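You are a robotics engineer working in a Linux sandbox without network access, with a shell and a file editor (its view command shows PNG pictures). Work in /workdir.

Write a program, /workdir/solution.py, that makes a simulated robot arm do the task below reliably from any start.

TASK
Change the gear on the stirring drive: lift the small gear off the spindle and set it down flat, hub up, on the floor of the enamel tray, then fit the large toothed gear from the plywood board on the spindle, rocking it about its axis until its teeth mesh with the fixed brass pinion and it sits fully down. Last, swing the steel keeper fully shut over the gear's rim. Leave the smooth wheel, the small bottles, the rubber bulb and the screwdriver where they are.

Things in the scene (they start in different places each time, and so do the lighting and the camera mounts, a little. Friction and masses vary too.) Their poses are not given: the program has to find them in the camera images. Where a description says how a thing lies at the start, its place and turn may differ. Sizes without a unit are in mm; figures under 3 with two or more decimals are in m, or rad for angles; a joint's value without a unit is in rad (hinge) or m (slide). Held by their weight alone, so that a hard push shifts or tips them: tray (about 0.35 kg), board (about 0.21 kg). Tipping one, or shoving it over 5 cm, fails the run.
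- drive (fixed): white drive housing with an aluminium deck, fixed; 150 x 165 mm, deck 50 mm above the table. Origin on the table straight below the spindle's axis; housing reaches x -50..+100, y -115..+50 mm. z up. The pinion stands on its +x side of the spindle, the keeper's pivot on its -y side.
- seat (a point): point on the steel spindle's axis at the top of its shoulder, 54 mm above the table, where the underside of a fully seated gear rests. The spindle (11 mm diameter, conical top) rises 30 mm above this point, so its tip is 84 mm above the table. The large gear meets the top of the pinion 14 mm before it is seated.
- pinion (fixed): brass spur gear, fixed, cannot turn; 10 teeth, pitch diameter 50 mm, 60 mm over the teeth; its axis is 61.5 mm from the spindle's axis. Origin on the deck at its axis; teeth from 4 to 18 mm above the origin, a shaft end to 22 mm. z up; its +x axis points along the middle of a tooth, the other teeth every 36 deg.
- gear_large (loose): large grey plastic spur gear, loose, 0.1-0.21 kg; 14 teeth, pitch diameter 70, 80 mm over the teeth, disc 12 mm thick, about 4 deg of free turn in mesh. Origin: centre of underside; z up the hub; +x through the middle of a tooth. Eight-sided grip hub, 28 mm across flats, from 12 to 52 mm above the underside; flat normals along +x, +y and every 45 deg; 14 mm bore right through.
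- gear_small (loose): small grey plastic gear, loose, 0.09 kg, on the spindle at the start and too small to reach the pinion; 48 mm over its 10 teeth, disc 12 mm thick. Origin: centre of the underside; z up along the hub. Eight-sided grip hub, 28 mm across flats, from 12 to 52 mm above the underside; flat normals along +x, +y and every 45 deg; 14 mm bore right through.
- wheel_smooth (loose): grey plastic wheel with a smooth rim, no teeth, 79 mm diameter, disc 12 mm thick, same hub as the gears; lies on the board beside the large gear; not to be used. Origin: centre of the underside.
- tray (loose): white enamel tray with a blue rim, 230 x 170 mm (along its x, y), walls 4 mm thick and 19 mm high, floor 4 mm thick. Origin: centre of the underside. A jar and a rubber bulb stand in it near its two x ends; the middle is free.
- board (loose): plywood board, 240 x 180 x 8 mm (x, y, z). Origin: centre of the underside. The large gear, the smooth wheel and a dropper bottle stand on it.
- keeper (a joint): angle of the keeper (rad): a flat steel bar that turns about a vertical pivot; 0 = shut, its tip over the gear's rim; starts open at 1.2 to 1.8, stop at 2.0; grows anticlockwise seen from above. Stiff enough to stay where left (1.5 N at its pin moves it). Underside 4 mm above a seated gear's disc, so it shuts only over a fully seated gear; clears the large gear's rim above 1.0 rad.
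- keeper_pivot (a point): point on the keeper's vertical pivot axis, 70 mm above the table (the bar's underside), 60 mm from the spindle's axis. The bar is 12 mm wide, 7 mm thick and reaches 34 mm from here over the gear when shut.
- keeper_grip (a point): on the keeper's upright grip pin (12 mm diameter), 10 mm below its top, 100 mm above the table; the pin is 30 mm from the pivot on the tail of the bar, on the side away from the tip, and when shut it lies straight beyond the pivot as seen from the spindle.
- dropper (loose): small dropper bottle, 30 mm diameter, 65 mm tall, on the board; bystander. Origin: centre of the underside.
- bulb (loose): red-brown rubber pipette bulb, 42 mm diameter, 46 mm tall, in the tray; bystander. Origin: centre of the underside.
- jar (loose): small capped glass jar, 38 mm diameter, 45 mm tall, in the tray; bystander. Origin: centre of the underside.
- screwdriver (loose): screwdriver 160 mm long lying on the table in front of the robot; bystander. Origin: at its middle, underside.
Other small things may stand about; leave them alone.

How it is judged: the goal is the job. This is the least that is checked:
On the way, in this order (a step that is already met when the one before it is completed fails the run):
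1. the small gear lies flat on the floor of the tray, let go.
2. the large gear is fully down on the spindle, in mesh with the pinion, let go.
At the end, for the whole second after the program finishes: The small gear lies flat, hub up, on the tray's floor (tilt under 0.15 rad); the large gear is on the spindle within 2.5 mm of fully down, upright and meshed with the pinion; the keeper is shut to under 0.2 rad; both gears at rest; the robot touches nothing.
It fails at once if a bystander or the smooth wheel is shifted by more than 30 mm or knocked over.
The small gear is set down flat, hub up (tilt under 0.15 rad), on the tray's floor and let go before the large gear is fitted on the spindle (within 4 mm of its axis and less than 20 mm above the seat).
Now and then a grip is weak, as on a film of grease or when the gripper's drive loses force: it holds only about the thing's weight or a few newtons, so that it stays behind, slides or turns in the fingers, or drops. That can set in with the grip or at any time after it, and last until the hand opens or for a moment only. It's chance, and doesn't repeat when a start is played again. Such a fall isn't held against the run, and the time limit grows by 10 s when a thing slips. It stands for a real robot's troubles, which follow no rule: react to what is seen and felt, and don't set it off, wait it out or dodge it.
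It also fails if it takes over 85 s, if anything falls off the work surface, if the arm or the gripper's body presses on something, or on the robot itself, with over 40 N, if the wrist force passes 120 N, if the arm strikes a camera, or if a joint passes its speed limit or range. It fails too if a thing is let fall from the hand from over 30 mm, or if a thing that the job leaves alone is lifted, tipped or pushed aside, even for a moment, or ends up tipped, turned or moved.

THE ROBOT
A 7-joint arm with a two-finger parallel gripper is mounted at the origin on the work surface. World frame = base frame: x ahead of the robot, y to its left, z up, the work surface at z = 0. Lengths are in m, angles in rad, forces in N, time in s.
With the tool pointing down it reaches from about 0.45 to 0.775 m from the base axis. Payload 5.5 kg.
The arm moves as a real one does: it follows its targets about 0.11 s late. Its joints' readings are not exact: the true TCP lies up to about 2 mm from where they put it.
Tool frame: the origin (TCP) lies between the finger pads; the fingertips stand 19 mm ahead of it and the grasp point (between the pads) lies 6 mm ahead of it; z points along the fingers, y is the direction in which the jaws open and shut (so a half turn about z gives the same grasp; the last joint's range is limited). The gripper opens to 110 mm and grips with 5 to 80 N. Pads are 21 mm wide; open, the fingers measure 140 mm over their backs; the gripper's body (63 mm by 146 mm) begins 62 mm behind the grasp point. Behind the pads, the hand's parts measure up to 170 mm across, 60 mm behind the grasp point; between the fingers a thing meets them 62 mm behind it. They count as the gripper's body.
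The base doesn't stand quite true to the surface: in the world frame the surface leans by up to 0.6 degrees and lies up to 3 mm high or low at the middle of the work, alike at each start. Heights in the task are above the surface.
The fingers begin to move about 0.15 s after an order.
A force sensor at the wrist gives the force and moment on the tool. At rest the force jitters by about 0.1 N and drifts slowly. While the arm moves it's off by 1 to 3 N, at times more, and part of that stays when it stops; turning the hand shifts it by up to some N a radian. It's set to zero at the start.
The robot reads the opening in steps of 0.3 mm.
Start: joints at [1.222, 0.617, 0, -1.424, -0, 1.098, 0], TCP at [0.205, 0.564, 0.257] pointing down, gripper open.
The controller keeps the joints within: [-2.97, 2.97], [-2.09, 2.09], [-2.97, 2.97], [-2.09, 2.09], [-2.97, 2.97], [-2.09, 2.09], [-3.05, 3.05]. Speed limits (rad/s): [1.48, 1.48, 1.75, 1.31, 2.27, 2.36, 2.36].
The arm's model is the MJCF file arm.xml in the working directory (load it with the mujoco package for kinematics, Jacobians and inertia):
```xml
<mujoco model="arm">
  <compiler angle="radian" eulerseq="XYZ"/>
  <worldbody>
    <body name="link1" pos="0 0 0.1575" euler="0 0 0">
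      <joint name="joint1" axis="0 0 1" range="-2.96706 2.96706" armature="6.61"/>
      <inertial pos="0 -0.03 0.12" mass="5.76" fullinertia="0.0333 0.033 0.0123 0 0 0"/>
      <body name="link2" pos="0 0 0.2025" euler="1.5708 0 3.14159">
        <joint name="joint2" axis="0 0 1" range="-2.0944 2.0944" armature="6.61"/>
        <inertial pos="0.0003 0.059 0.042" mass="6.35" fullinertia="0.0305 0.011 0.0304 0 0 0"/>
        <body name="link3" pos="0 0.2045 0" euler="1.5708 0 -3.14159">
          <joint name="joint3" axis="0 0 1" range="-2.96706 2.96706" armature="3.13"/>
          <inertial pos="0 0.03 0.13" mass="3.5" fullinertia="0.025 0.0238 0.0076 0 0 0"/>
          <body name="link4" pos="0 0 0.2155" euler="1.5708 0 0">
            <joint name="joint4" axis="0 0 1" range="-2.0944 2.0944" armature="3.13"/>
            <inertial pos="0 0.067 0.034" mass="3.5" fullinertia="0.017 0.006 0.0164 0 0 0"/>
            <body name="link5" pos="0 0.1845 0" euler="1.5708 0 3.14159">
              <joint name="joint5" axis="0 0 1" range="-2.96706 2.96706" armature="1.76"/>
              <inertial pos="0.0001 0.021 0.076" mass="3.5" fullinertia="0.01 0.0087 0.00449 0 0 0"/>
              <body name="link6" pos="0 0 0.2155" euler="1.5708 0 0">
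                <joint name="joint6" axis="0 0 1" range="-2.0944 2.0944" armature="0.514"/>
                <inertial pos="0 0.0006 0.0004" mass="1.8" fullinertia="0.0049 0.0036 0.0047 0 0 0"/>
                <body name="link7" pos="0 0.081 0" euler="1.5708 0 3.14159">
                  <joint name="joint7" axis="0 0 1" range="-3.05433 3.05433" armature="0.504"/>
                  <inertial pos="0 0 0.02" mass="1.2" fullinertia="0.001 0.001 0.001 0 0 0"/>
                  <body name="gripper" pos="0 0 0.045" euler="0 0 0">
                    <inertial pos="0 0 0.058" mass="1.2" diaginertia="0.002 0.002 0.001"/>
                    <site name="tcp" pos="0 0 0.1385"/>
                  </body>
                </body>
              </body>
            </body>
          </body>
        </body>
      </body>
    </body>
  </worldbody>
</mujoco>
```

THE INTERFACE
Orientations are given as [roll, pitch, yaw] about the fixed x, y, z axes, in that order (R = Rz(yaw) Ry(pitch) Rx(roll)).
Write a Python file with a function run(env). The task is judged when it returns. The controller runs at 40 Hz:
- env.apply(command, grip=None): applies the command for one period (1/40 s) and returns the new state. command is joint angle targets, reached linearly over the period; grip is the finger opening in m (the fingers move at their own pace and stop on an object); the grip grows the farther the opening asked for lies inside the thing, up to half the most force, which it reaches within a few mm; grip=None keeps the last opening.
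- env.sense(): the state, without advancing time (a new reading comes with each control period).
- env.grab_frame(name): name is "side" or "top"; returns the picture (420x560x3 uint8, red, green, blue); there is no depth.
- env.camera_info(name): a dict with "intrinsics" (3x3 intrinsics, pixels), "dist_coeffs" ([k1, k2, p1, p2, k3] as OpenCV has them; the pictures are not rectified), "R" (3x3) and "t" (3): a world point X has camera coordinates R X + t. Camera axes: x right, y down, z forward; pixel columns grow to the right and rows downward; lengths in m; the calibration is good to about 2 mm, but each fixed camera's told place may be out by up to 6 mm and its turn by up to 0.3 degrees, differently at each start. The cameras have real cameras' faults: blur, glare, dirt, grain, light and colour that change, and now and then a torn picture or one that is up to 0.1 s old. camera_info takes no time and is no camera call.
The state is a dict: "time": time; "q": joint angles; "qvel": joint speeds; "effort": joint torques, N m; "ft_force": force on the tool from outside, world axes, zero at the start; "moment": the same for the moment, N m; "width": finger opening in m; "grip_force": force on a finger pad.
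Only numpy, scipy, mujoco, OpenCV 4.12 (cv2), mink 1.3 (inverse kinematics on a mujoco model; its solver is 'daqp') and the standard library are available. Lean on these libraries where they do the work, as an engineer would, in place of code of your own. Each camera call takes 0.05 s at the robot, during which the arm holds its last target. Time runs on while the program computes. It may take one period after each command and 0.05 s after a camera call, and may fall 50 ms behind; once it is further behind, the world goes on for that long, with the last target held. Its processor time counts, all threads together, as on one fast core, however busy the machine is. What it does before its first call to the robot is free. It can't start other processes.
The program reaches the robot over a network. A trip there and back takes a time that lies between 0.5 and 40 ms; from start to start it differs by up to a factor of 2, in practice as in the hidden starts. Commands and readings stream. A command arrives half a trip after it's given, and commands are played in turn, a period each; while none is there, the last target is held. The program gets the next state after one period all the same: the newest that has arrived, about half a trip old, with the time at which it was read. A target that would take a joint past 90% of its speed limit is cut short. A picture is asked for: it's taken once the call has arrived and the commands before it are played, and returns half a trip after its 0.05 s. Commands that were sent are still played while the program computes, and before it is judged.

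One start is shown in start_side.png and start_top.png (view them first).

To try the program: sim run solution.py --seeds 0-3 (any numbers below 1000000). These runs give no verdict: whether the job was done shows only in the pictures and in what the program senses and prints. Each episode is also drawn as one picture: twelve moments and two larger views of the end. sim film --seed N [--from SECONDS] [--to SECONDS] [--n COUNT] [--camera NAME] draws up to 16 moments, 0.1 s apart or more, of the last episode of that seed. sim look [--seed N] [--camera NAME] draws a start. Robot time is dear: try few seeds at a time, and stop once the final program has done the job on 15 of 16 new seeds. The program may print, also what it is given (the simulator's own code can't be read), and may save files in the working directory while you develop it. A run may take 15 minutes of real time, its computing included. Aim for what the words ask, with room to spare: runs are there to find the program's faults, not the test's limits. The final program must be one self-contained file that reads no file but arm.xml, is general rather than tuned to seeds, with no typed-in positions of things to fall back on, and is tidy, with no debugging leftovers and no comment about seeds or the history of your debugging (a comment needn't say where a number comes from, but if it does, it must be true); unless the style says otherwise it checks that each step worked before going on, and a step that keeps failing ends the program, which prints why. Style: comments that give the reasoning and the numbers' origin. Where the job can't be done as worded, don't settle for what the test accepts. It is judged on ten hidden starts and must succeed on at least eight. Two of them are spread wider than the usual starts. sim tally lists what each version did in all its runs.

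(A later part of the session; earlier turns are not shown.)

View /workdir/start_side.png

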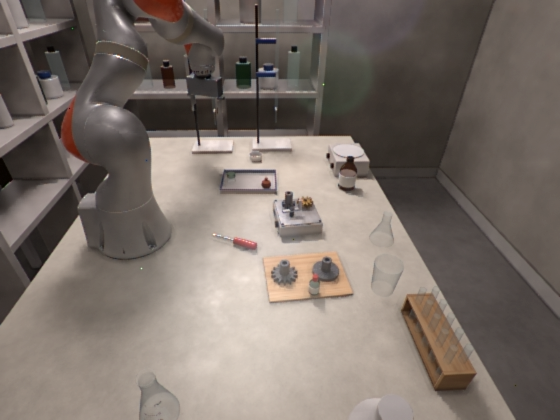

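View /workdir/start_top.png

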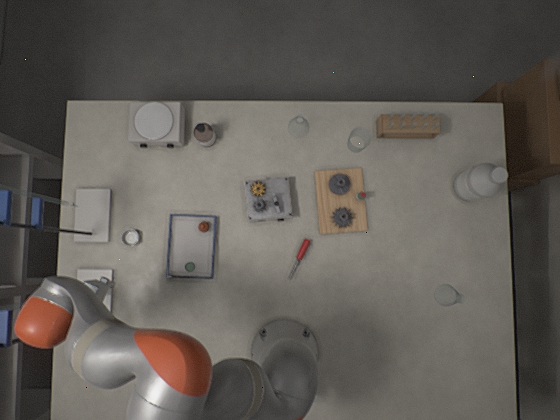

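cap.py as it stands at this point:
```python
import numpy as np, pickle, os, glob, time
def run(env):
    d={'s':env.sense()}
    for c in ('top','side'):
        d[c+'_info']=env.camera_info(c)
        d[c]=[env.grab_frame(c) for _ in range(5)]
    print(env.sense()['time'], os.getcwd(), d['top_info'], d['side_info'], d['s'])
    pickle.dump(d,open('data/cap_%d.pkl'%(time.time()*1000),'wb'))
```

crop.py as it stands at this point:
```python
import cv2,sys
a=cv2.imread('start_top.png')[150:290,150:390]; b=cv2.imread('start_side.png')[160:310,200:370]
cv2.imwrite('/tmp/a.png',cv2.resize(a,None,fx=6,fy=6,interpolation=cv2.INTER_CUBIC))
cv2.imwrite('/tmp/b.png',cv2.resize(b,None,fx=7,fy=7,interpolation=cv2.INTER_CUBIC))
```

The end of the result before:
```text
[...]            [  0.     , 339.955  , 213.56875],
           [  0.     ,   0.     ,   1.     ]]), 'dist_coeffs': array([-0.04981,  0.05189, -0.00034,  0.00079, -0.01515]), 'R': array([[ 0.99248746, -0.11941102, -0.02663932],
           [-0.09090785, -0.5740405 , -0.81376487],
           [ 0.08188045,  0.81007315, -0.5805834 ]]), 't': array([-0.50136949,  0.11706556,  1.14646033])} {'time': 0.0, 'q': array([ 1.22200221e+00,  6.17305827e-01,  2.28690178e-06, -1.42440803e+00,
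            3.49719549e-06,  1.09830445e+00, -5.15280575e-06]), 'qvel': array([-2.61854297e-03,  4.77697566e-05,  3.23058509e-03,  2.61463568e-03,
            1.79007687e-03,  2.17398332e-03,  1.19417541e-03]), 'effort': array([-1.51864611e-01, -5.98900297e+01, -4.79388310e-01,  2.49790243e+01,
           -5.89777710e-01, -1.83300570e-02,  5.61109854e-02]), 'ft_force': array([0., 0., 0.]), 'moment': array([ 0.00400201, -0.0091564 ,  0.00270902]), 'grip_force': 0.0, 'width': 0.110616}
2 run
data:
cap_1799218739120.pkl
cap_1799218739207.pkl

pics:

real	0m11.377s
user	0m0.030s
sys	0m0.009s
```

```bash
cd /workdir; sed -i '/print(env/d' cap.py; sim run cap.py --seeds 2-19 | grep -c ran; ls data | wc -l
cat > mont.py <<'E'
import cv2,pickle,glob,numpy as np
fs=sorted(glob.glob('data/cap_*.pkl'))
ims=[];im2=[]
for i,f in enumerate(fs):
    d=pickle.load(open(f,'rb'))
    a=np.ascontiguousarray(d['top'][0][110:330,110:450,::-1]); cv2.putText(a,str(i),(5,20),0,.7,(0,255,255),2); ims.append(a)
    a=np.ascontiguousarray(d['side'][0][130:350,130:470,::-1]); cv2.putText(a,str(i),(5,20),0,.7,(0,255,255),2); im2.append(a)
cv2.imwrite('/tmp/a.png',np.vstack([np.hstack(ims[i:i+5]) for i in range(0,20,5)]))
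cv2.imwrite('/tmp/b.png',np.vstack([np.hstack(im2[i:i+5]) for i in range(0,20,5)]))
E
python mont.py
```

View /tmp/a.png

View /tmp/b.png

```text
18
20
```

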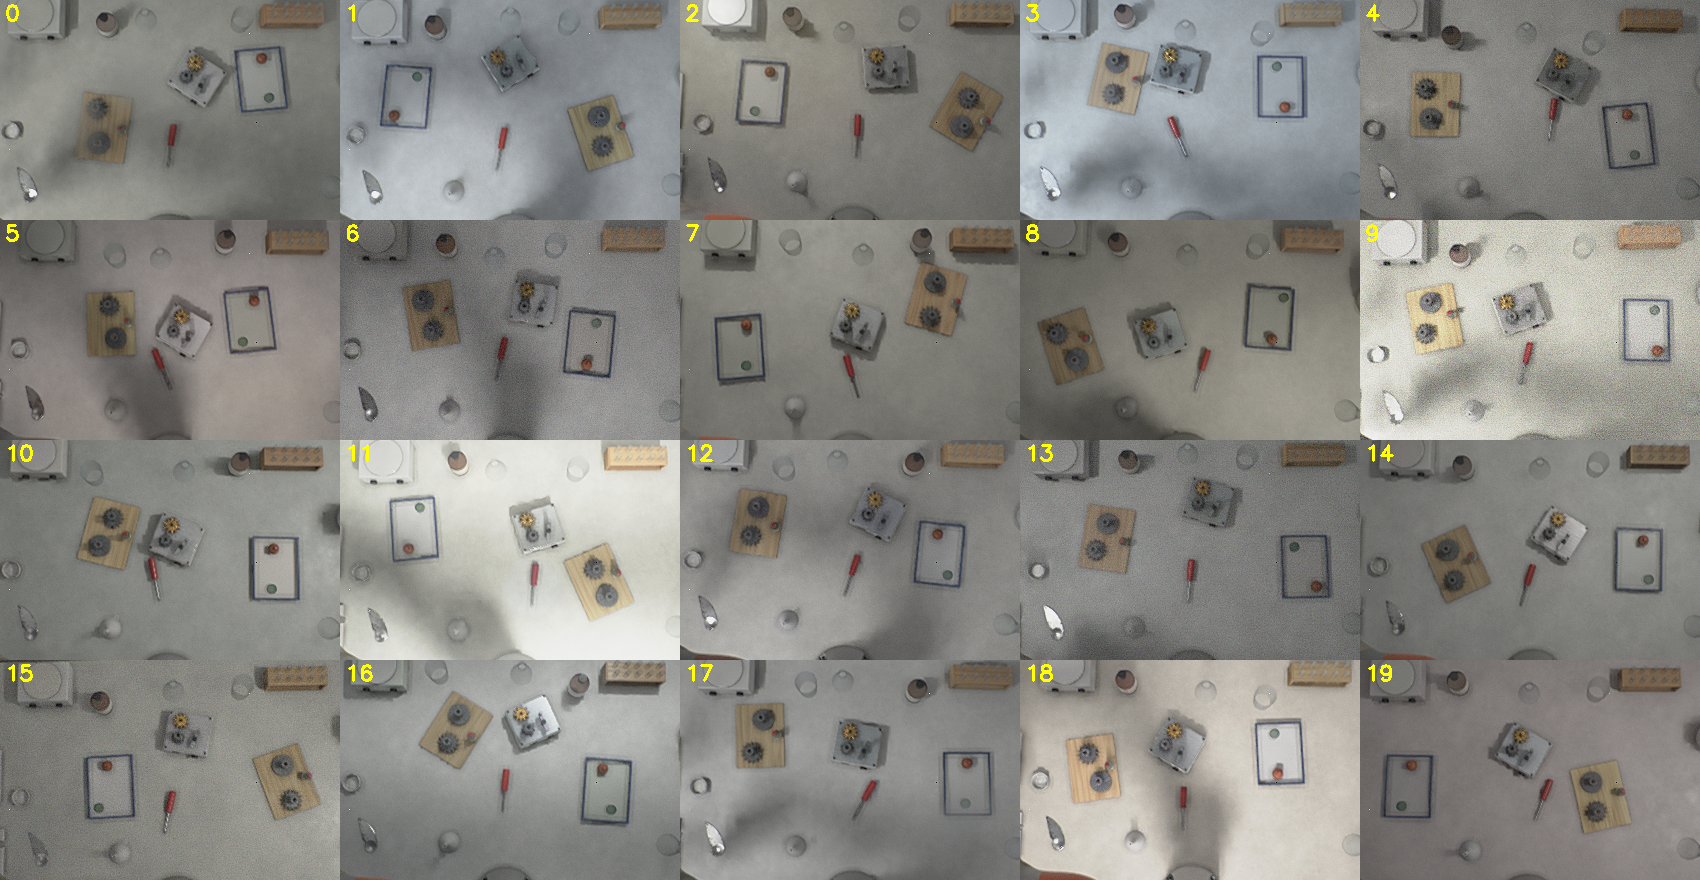

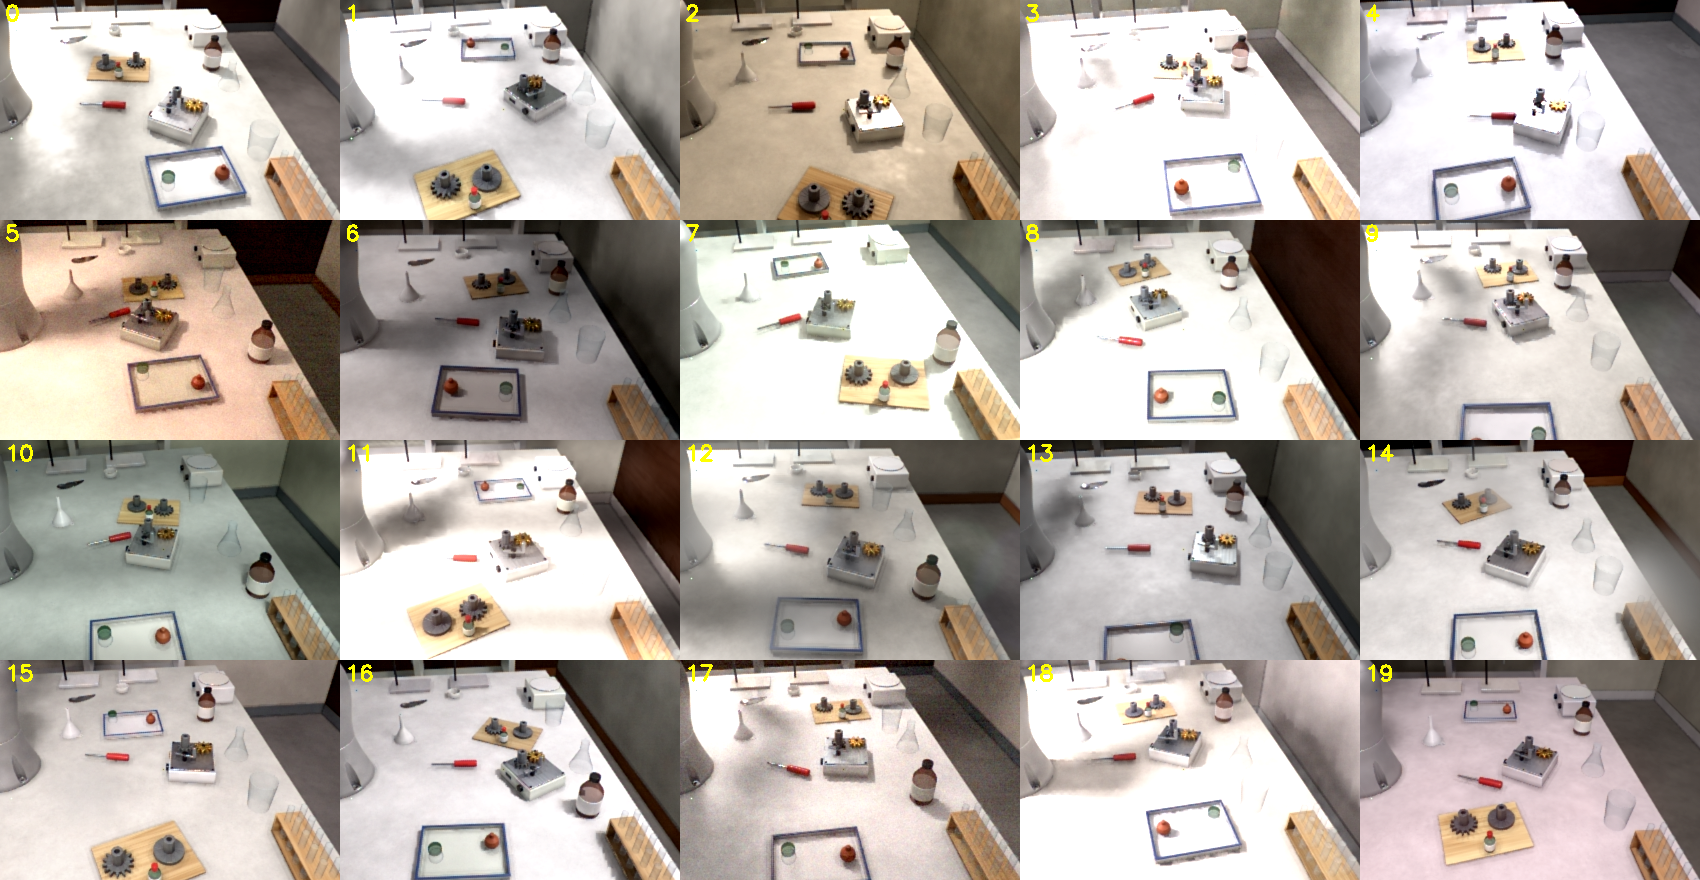

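```bash
cd /workdir; cat > util.py <<'E'
import cv2,pickle,glob,numpy as np
fs=sorted(glob.glob('data/cap_*.pkl'))
def load(i): return pickle.load(open(fs[i],'rb'))
def proj(info,P):
    P=np.asarray(P,float); s=P.shape[:-1]
    X=P.reshape(-1,3)@info['R'].T+info['t']; x=X[:,0]/X[:,2]; y=X[:,1]/X[:,2]
    k1,k2,p1,p2,k3=info['dist_coeffs']; r=x*x+y*y; g=1+r*(k1+r*(k2+r*k3))
    xd=x*g+2*p1*x*y+p2*(r+2*x*x); yd=y*g+p1*(r+2*y*y)+2*p2*x*y; K=info['intrinsics']
    return np.stack([K[0,0]*xd+K[0,2],K[1,1]*yd+K[1,2]],-1).reshape(s+(2,))
def ortho(img,info,c,half,res,z):
    g=np.arange(-half,half+1e-9,res); X,Y=np.meshgrid(c[0]-g,c[1]-g,indexing='ij')
    uv=proj(info,np.stack([X,Y,0*X+z],-1)).astype(np.float32)
    return cv2.remap(img,uv[...,0],uv[...,1],cv2.INTER_CUBIC)
def grid(ims,n):
    ims=list(ims)
    while len(ims)%n: ims.append(ims[0]*0)
    return np.vstack([np.hstack(ims[i:i+n]) for i in range(0,len(ims),n)])
E
cat > v.py <<'E'
from util import *
A=[];B=[]
for i in range(20):
    d=load(i); im=np.mean(d['top'],0).astype(np.float32)
    o=ortho(im,d['top_info'],(0.6,0),0.2,0.002,0.068)
    y=cv2.GaussianBlur(o[...,0]+o[...,1]-2*o[...,2]-2*abs(o[...,0]-1.2*o[...,1]),(0,0),6)
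    y[:,:40]=0;y[:,-40:]=0
    r,c=np.unravel_index(y.argmax(),y.shape); p=np.array([0.8-r*.002,0.2-c*.002])
    print(i,p,-d['top_info']['R'].T@d['top_info']['t'],-d['side_info']['R'].T@d['side_info']['t'],np.round([np.abs(f-im).mean() for f in d['top']],1),np.round([np.abs(f-np.mean(d['side'],0)).mean() for f in d['side']],1))
    o=ortho(im,d['top_info'],p+[-.04,-.03],0.12,0.00065,0.068); A.append(np.clip(o*200/np.percentile(o,98),0,255)[...,::-1].astype(np.uint8))
    uv=proj(d['side_info'],[p[0]-.04,p[1]-.03,.06]); s=np.mean(d['side'],0).astype(np.float32)
    o=cv2.resize(cv2.getRectSubPix(s,(74,74),tuple(uv)),None,fx=5,fy=5,interpolation=cv2.INTER_CUBIC);B.append(np.clip(o*240/np.percentile(o,98),0,255)[...,::-1].astype(np.uint8))
cv2.imwrite('/tmp/a.png',grid(A,5));cv2.imwrite('/tmp/b.png',grid(B,5))
E
python v.py
```

View /tmp/a.png

View /tmp/b.png

```text
0 [ 0.66  -0.096] [0.34993212 0.00910903 1.48817217] [ 0.41508825 -0.9361867   0.73215346] [1.4 1.4 1.3 1.7 1.4] [2.  0.6 0.6 0.6 3.5]
1 [0.678 0.052] [0.33164391 0.01955072 1.50988452] [ 0.41437242 -0.92138541  0.74752354] [2.5 1.8 3.1 3.3 1.4] [1.9 2.7 2.6 3.  2.2]
2 [ 0.672 -0.072] [0.35701893 0.02007405 1.51532298] [ 0.39463785 -0.91232679  0.73274313] [1.9 1.9 1.8 1.9 2.1] [0.7 1.6 0.7 0.8 0.7]
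3 [0.678 0.066] [0.34336281 0.03070589 1.49948688] [ 0.39671941 -0.92390337  0.75161765] [1.3 2.3 1.3 1.3 1.5] [1.5 1.2 0.9 0.8 0.8]
4 [ 0.678 -0.114] [0.342944   0.03608388 1.51656538] [ 0.41153547 -0.91811869  0.76971122] [4.2 4.2 4.6 4.2 4.2] [0.4 1.  0.4 0.8 0.3]
5 [ 0.542 -0.024] [0.33419753 0.00723305 1.5110487 ] [ 0.4297383  -0.94952974  0.7620183 ] [2.4 3.  2.9 3.2 2.5] [2.9 5.2 4.1 3.4 3.1]
6 [ 0.638 -0.066] [0.37024879 0.00477504 1.50191833] [ 0.41534252 -0.93402191  0.74565083] [5.6 6.3 5.3 5.3 5.2] [4.8 7.3 4.6 6.5 5.5]
7 [0.562 0.014] [0.33065468 0.01054678 1.49272554] [ 0.39747183 -0.93965947  0.75199612] [1.4 1.4 1.4 1.4 1.7] [2.  2.9 2.  3.2 2.2]
8 [0.494 0.12 ] [0.36294175 0.02797257 1.50603217] [ 0.42877819 -0.93349347  0.77152804] [4.  3.6 4.  4.1 3.8] [0.4 0.4 0.4 1.  1. ]
9 [0.602 0.084] [0.34291843 0.01920851 1.51387192] [ 0.42831253 -0.91946056  0.75461489] [8.6 8.5 8.6 8.7 8.5] [1.1 1.3 1.  1.5 1. ]
10 [ 0.576 -0.008] [0.35097074 0.02823928 1.50136367] [ 0.39834759 -0.91844395  0.76535938] [1.8 2.2 2.2 1.9 1.8] [ 8.  11.1 10.9 13.   9.3]
11 [ 0.594 -0.046] [0.33954312 0.0118125  1.51981536] [ 0.42204284 -0.93790154  0.7746891 ] [11.6 11.2 12.3 11.8 11.4] [13.3 15.9 11.1 17.6 11.4]
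12 [ 0.654 -0.092] [0.36945296 0.01209096 1.51825339] [ 0.43013591 -0.91554521  0.76949404] [1.9 1.9 2.1 2.1 2. ] [ 6.9 10.6  6.6  9.6  8. ]
13 [ 0.72  -0.038] [0.3676168  0.01672414 1.5153643 ] [ 0.40310235 -0.93050791  0.76328771] [4.6 4.6 4.5 4.9 4.6] [0.4 0.4 0.4 0.4 0.7]
14 [ 0.59  -0.078] [0.33997409 0.02385466 1.51444312] [ 0.41001965 -0.92434048  0.76220222] [1.7 1.6 1.6 1.6 1.6] [2.1 3.1 2.1 2.6 2.4]
15 [ 0.674 -0.032] [ 0.34203314 -0.00158576  1.51097806] [ 0.43211909 -0.94723306  0.7362907 ] [4.3 4.3 4.3 4.3 4.6] [0.7 0.7 0.7 2.5 2.7]
16 [ 0.672 -0.038] [0.3636716  0.01941594 1.506554  ] [ 0.40640868 -0.93917719  0.7502241 ] [8.2 8.5 6.  9.2 6. ] [1.3 1.5 1.2 1.7 1.3]
17 [0.612 0.028] [0.37049255 0.03151385 1.49908076] [ 0.4103297  -0.94423548  0.73554441] [2.3 2.6 2.5 3.7 2.4] [3.4 4.8 4.1 3.4 3. ]
18 [0.608 0.078] [0.35302229 0.00247968 1.51078978] [ 0.4035901  -0.92539025  0.765622  ] [6.  1.6 1.6 4.3 1.7] [0.8 1.7 0.6 0.6 0.9]
19 [0.626 0.028] [0.36554429 0.01180538 1.5097068 ] [ 0.41484539 -0.93432811  0.75420983] [1.5 1.4 1.4 1.4 1.4] [1.8 3.3 1.8 2.2 1.8]
```

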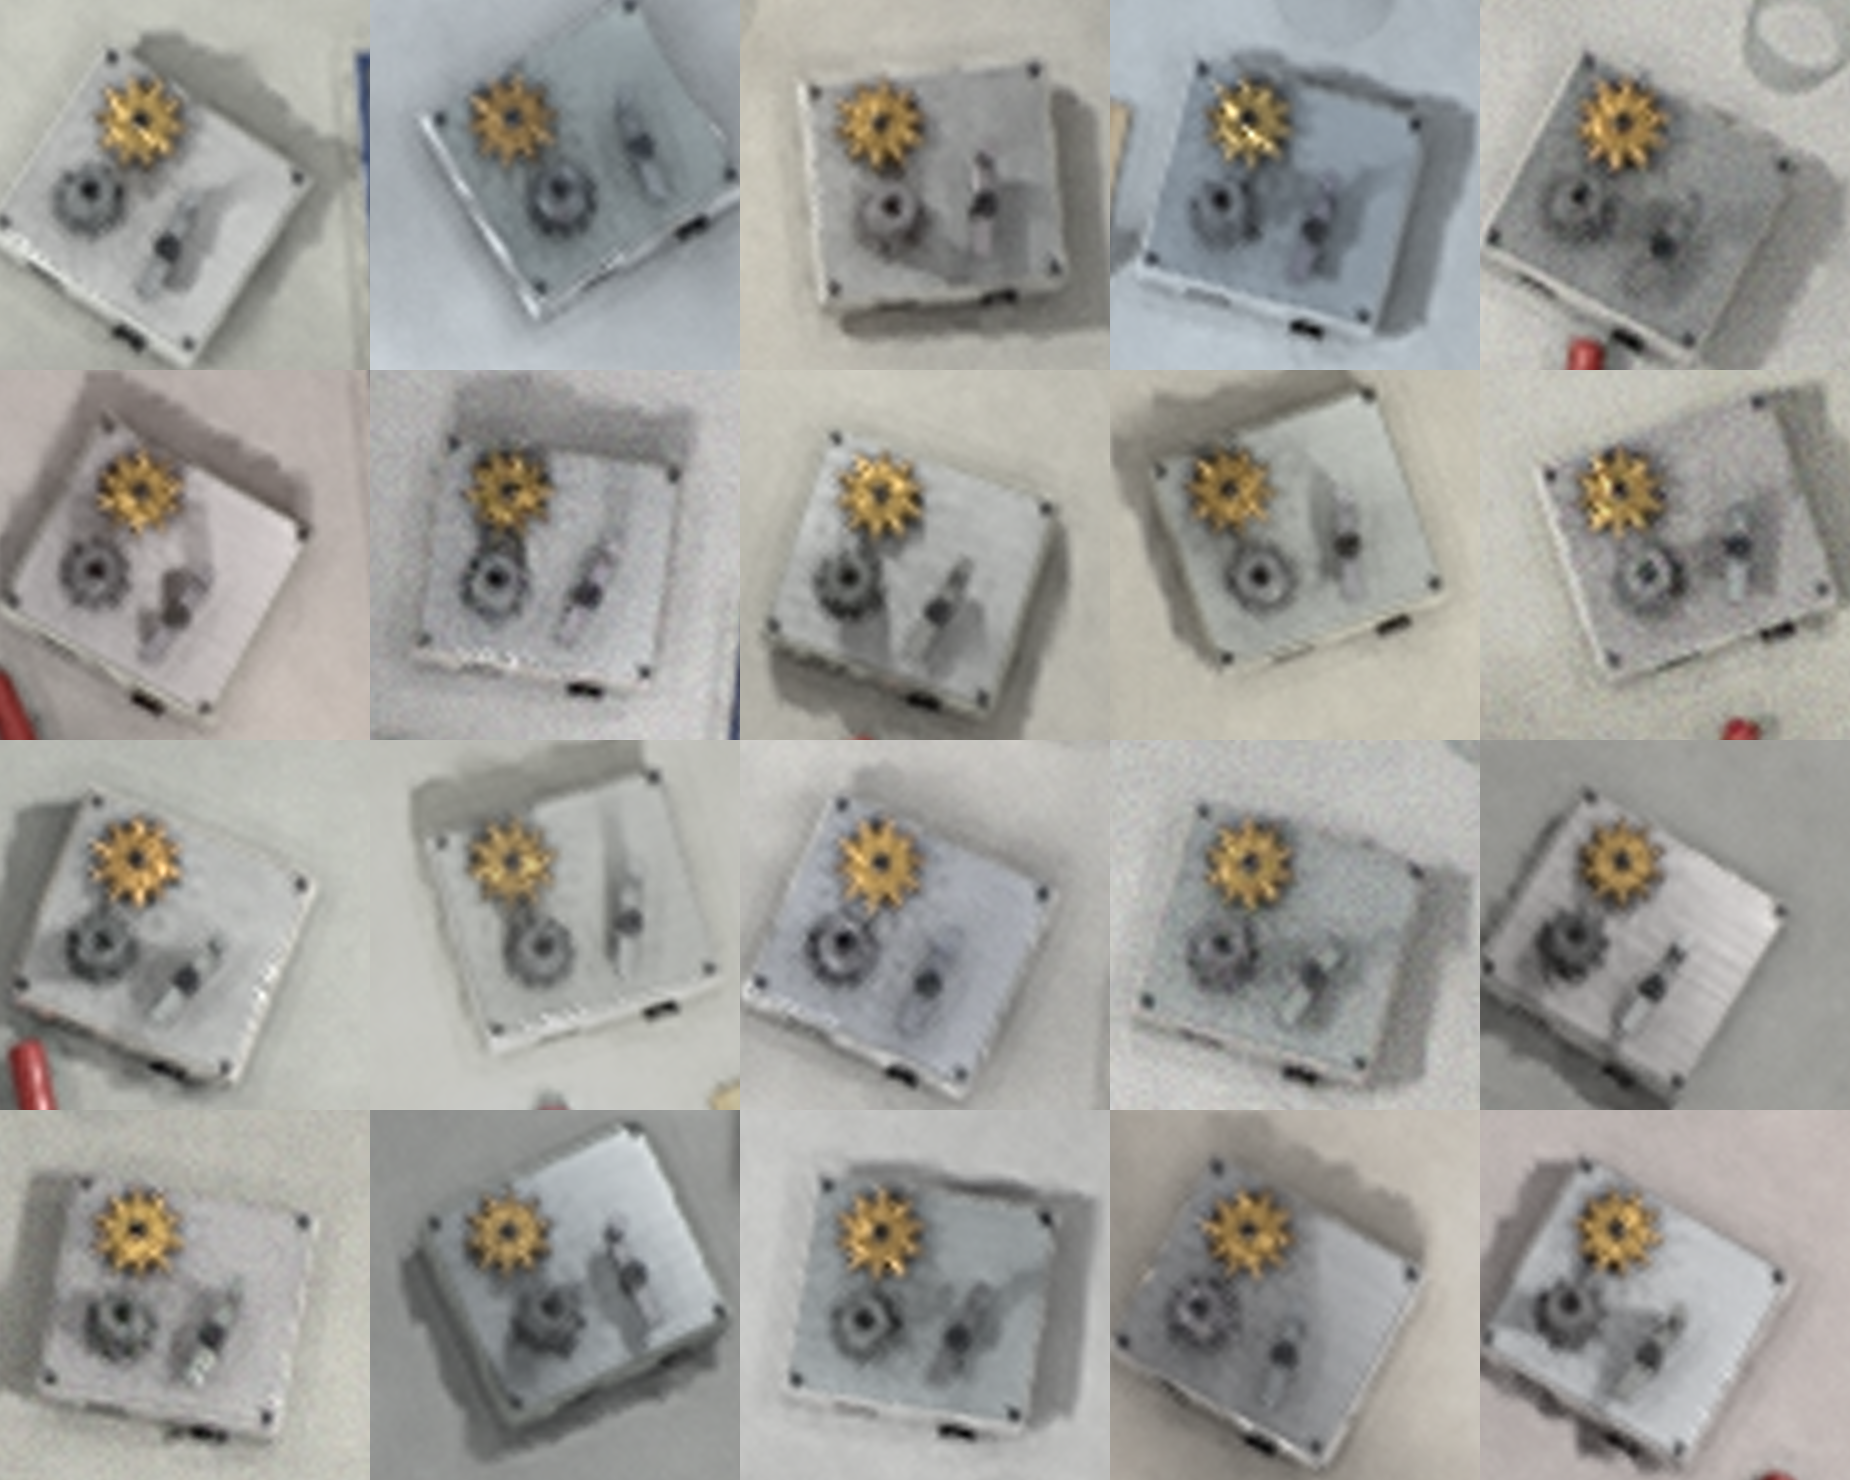

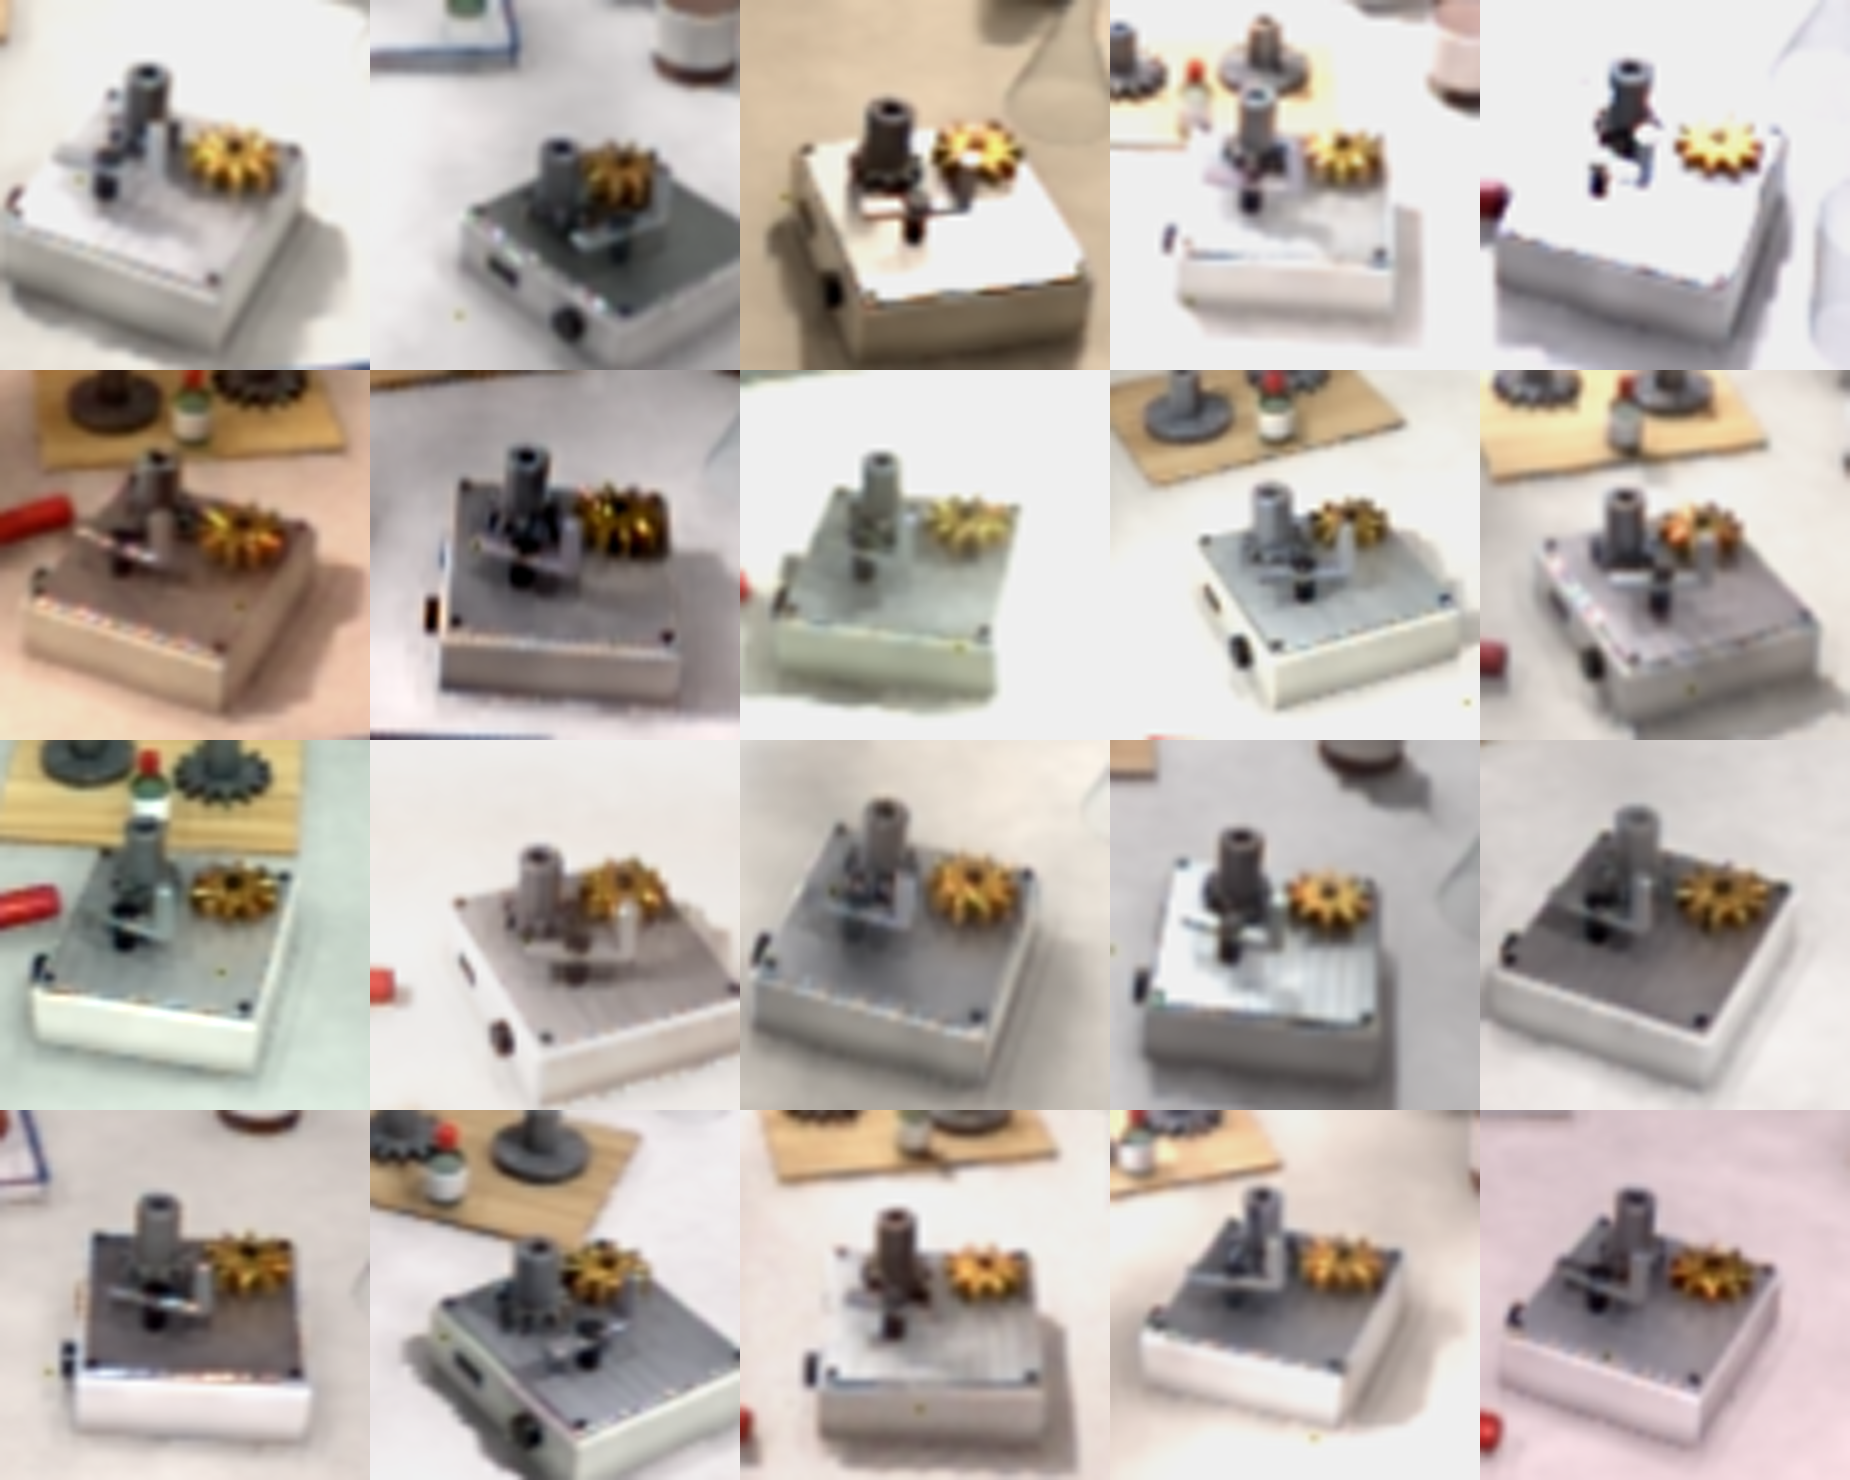

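```bash
cd /workdir; cat > v.py <<'E'
from util import *
A=[];B=[]
for i in range(20):
    d=load(i); im=np.mean(d['top'],0).astype(np.float32)
    o=ortho(im,d['top_info'],(0.6,0),0.5,0.004,0.02)
    wb=np.median(o[75:175].reshape(-1,3),0); im=im/wb; o=o/wb
    l=np.log(np.maximum(o,.02)); y=cv2.GaussianBlur(l[...,0]-l[...,2],(0,0),12); y[:75]=0; y[190:]=0
    r,c=np.unravel_index(y.argmax(),y.shape); p=np.array([1.1-r*.004,0.5-c*.004])
    o=ortho(im,d['top_info'],p,0.15,0.0008,0.02); A.append(np.clip(o*180,0,255)[...,::-1].astype(np.uint8))
    o=ortho(im,d['top_info'],(0.6,0),0.55,0.003,0.02)[80:290]; l=np.log(np.maximum(o,.02))
    B.append(np.clip(128+300*(l[...,0]-l[...,2]),0,255).astype(np.uint8))
cv2.imwrite('/tmp/a.png',grid(A,5));cv2.imwrite('/tmp/b.png',grid(B,4))
E
python v.py
```

View /tmp/a.png

View /tmp/b.png

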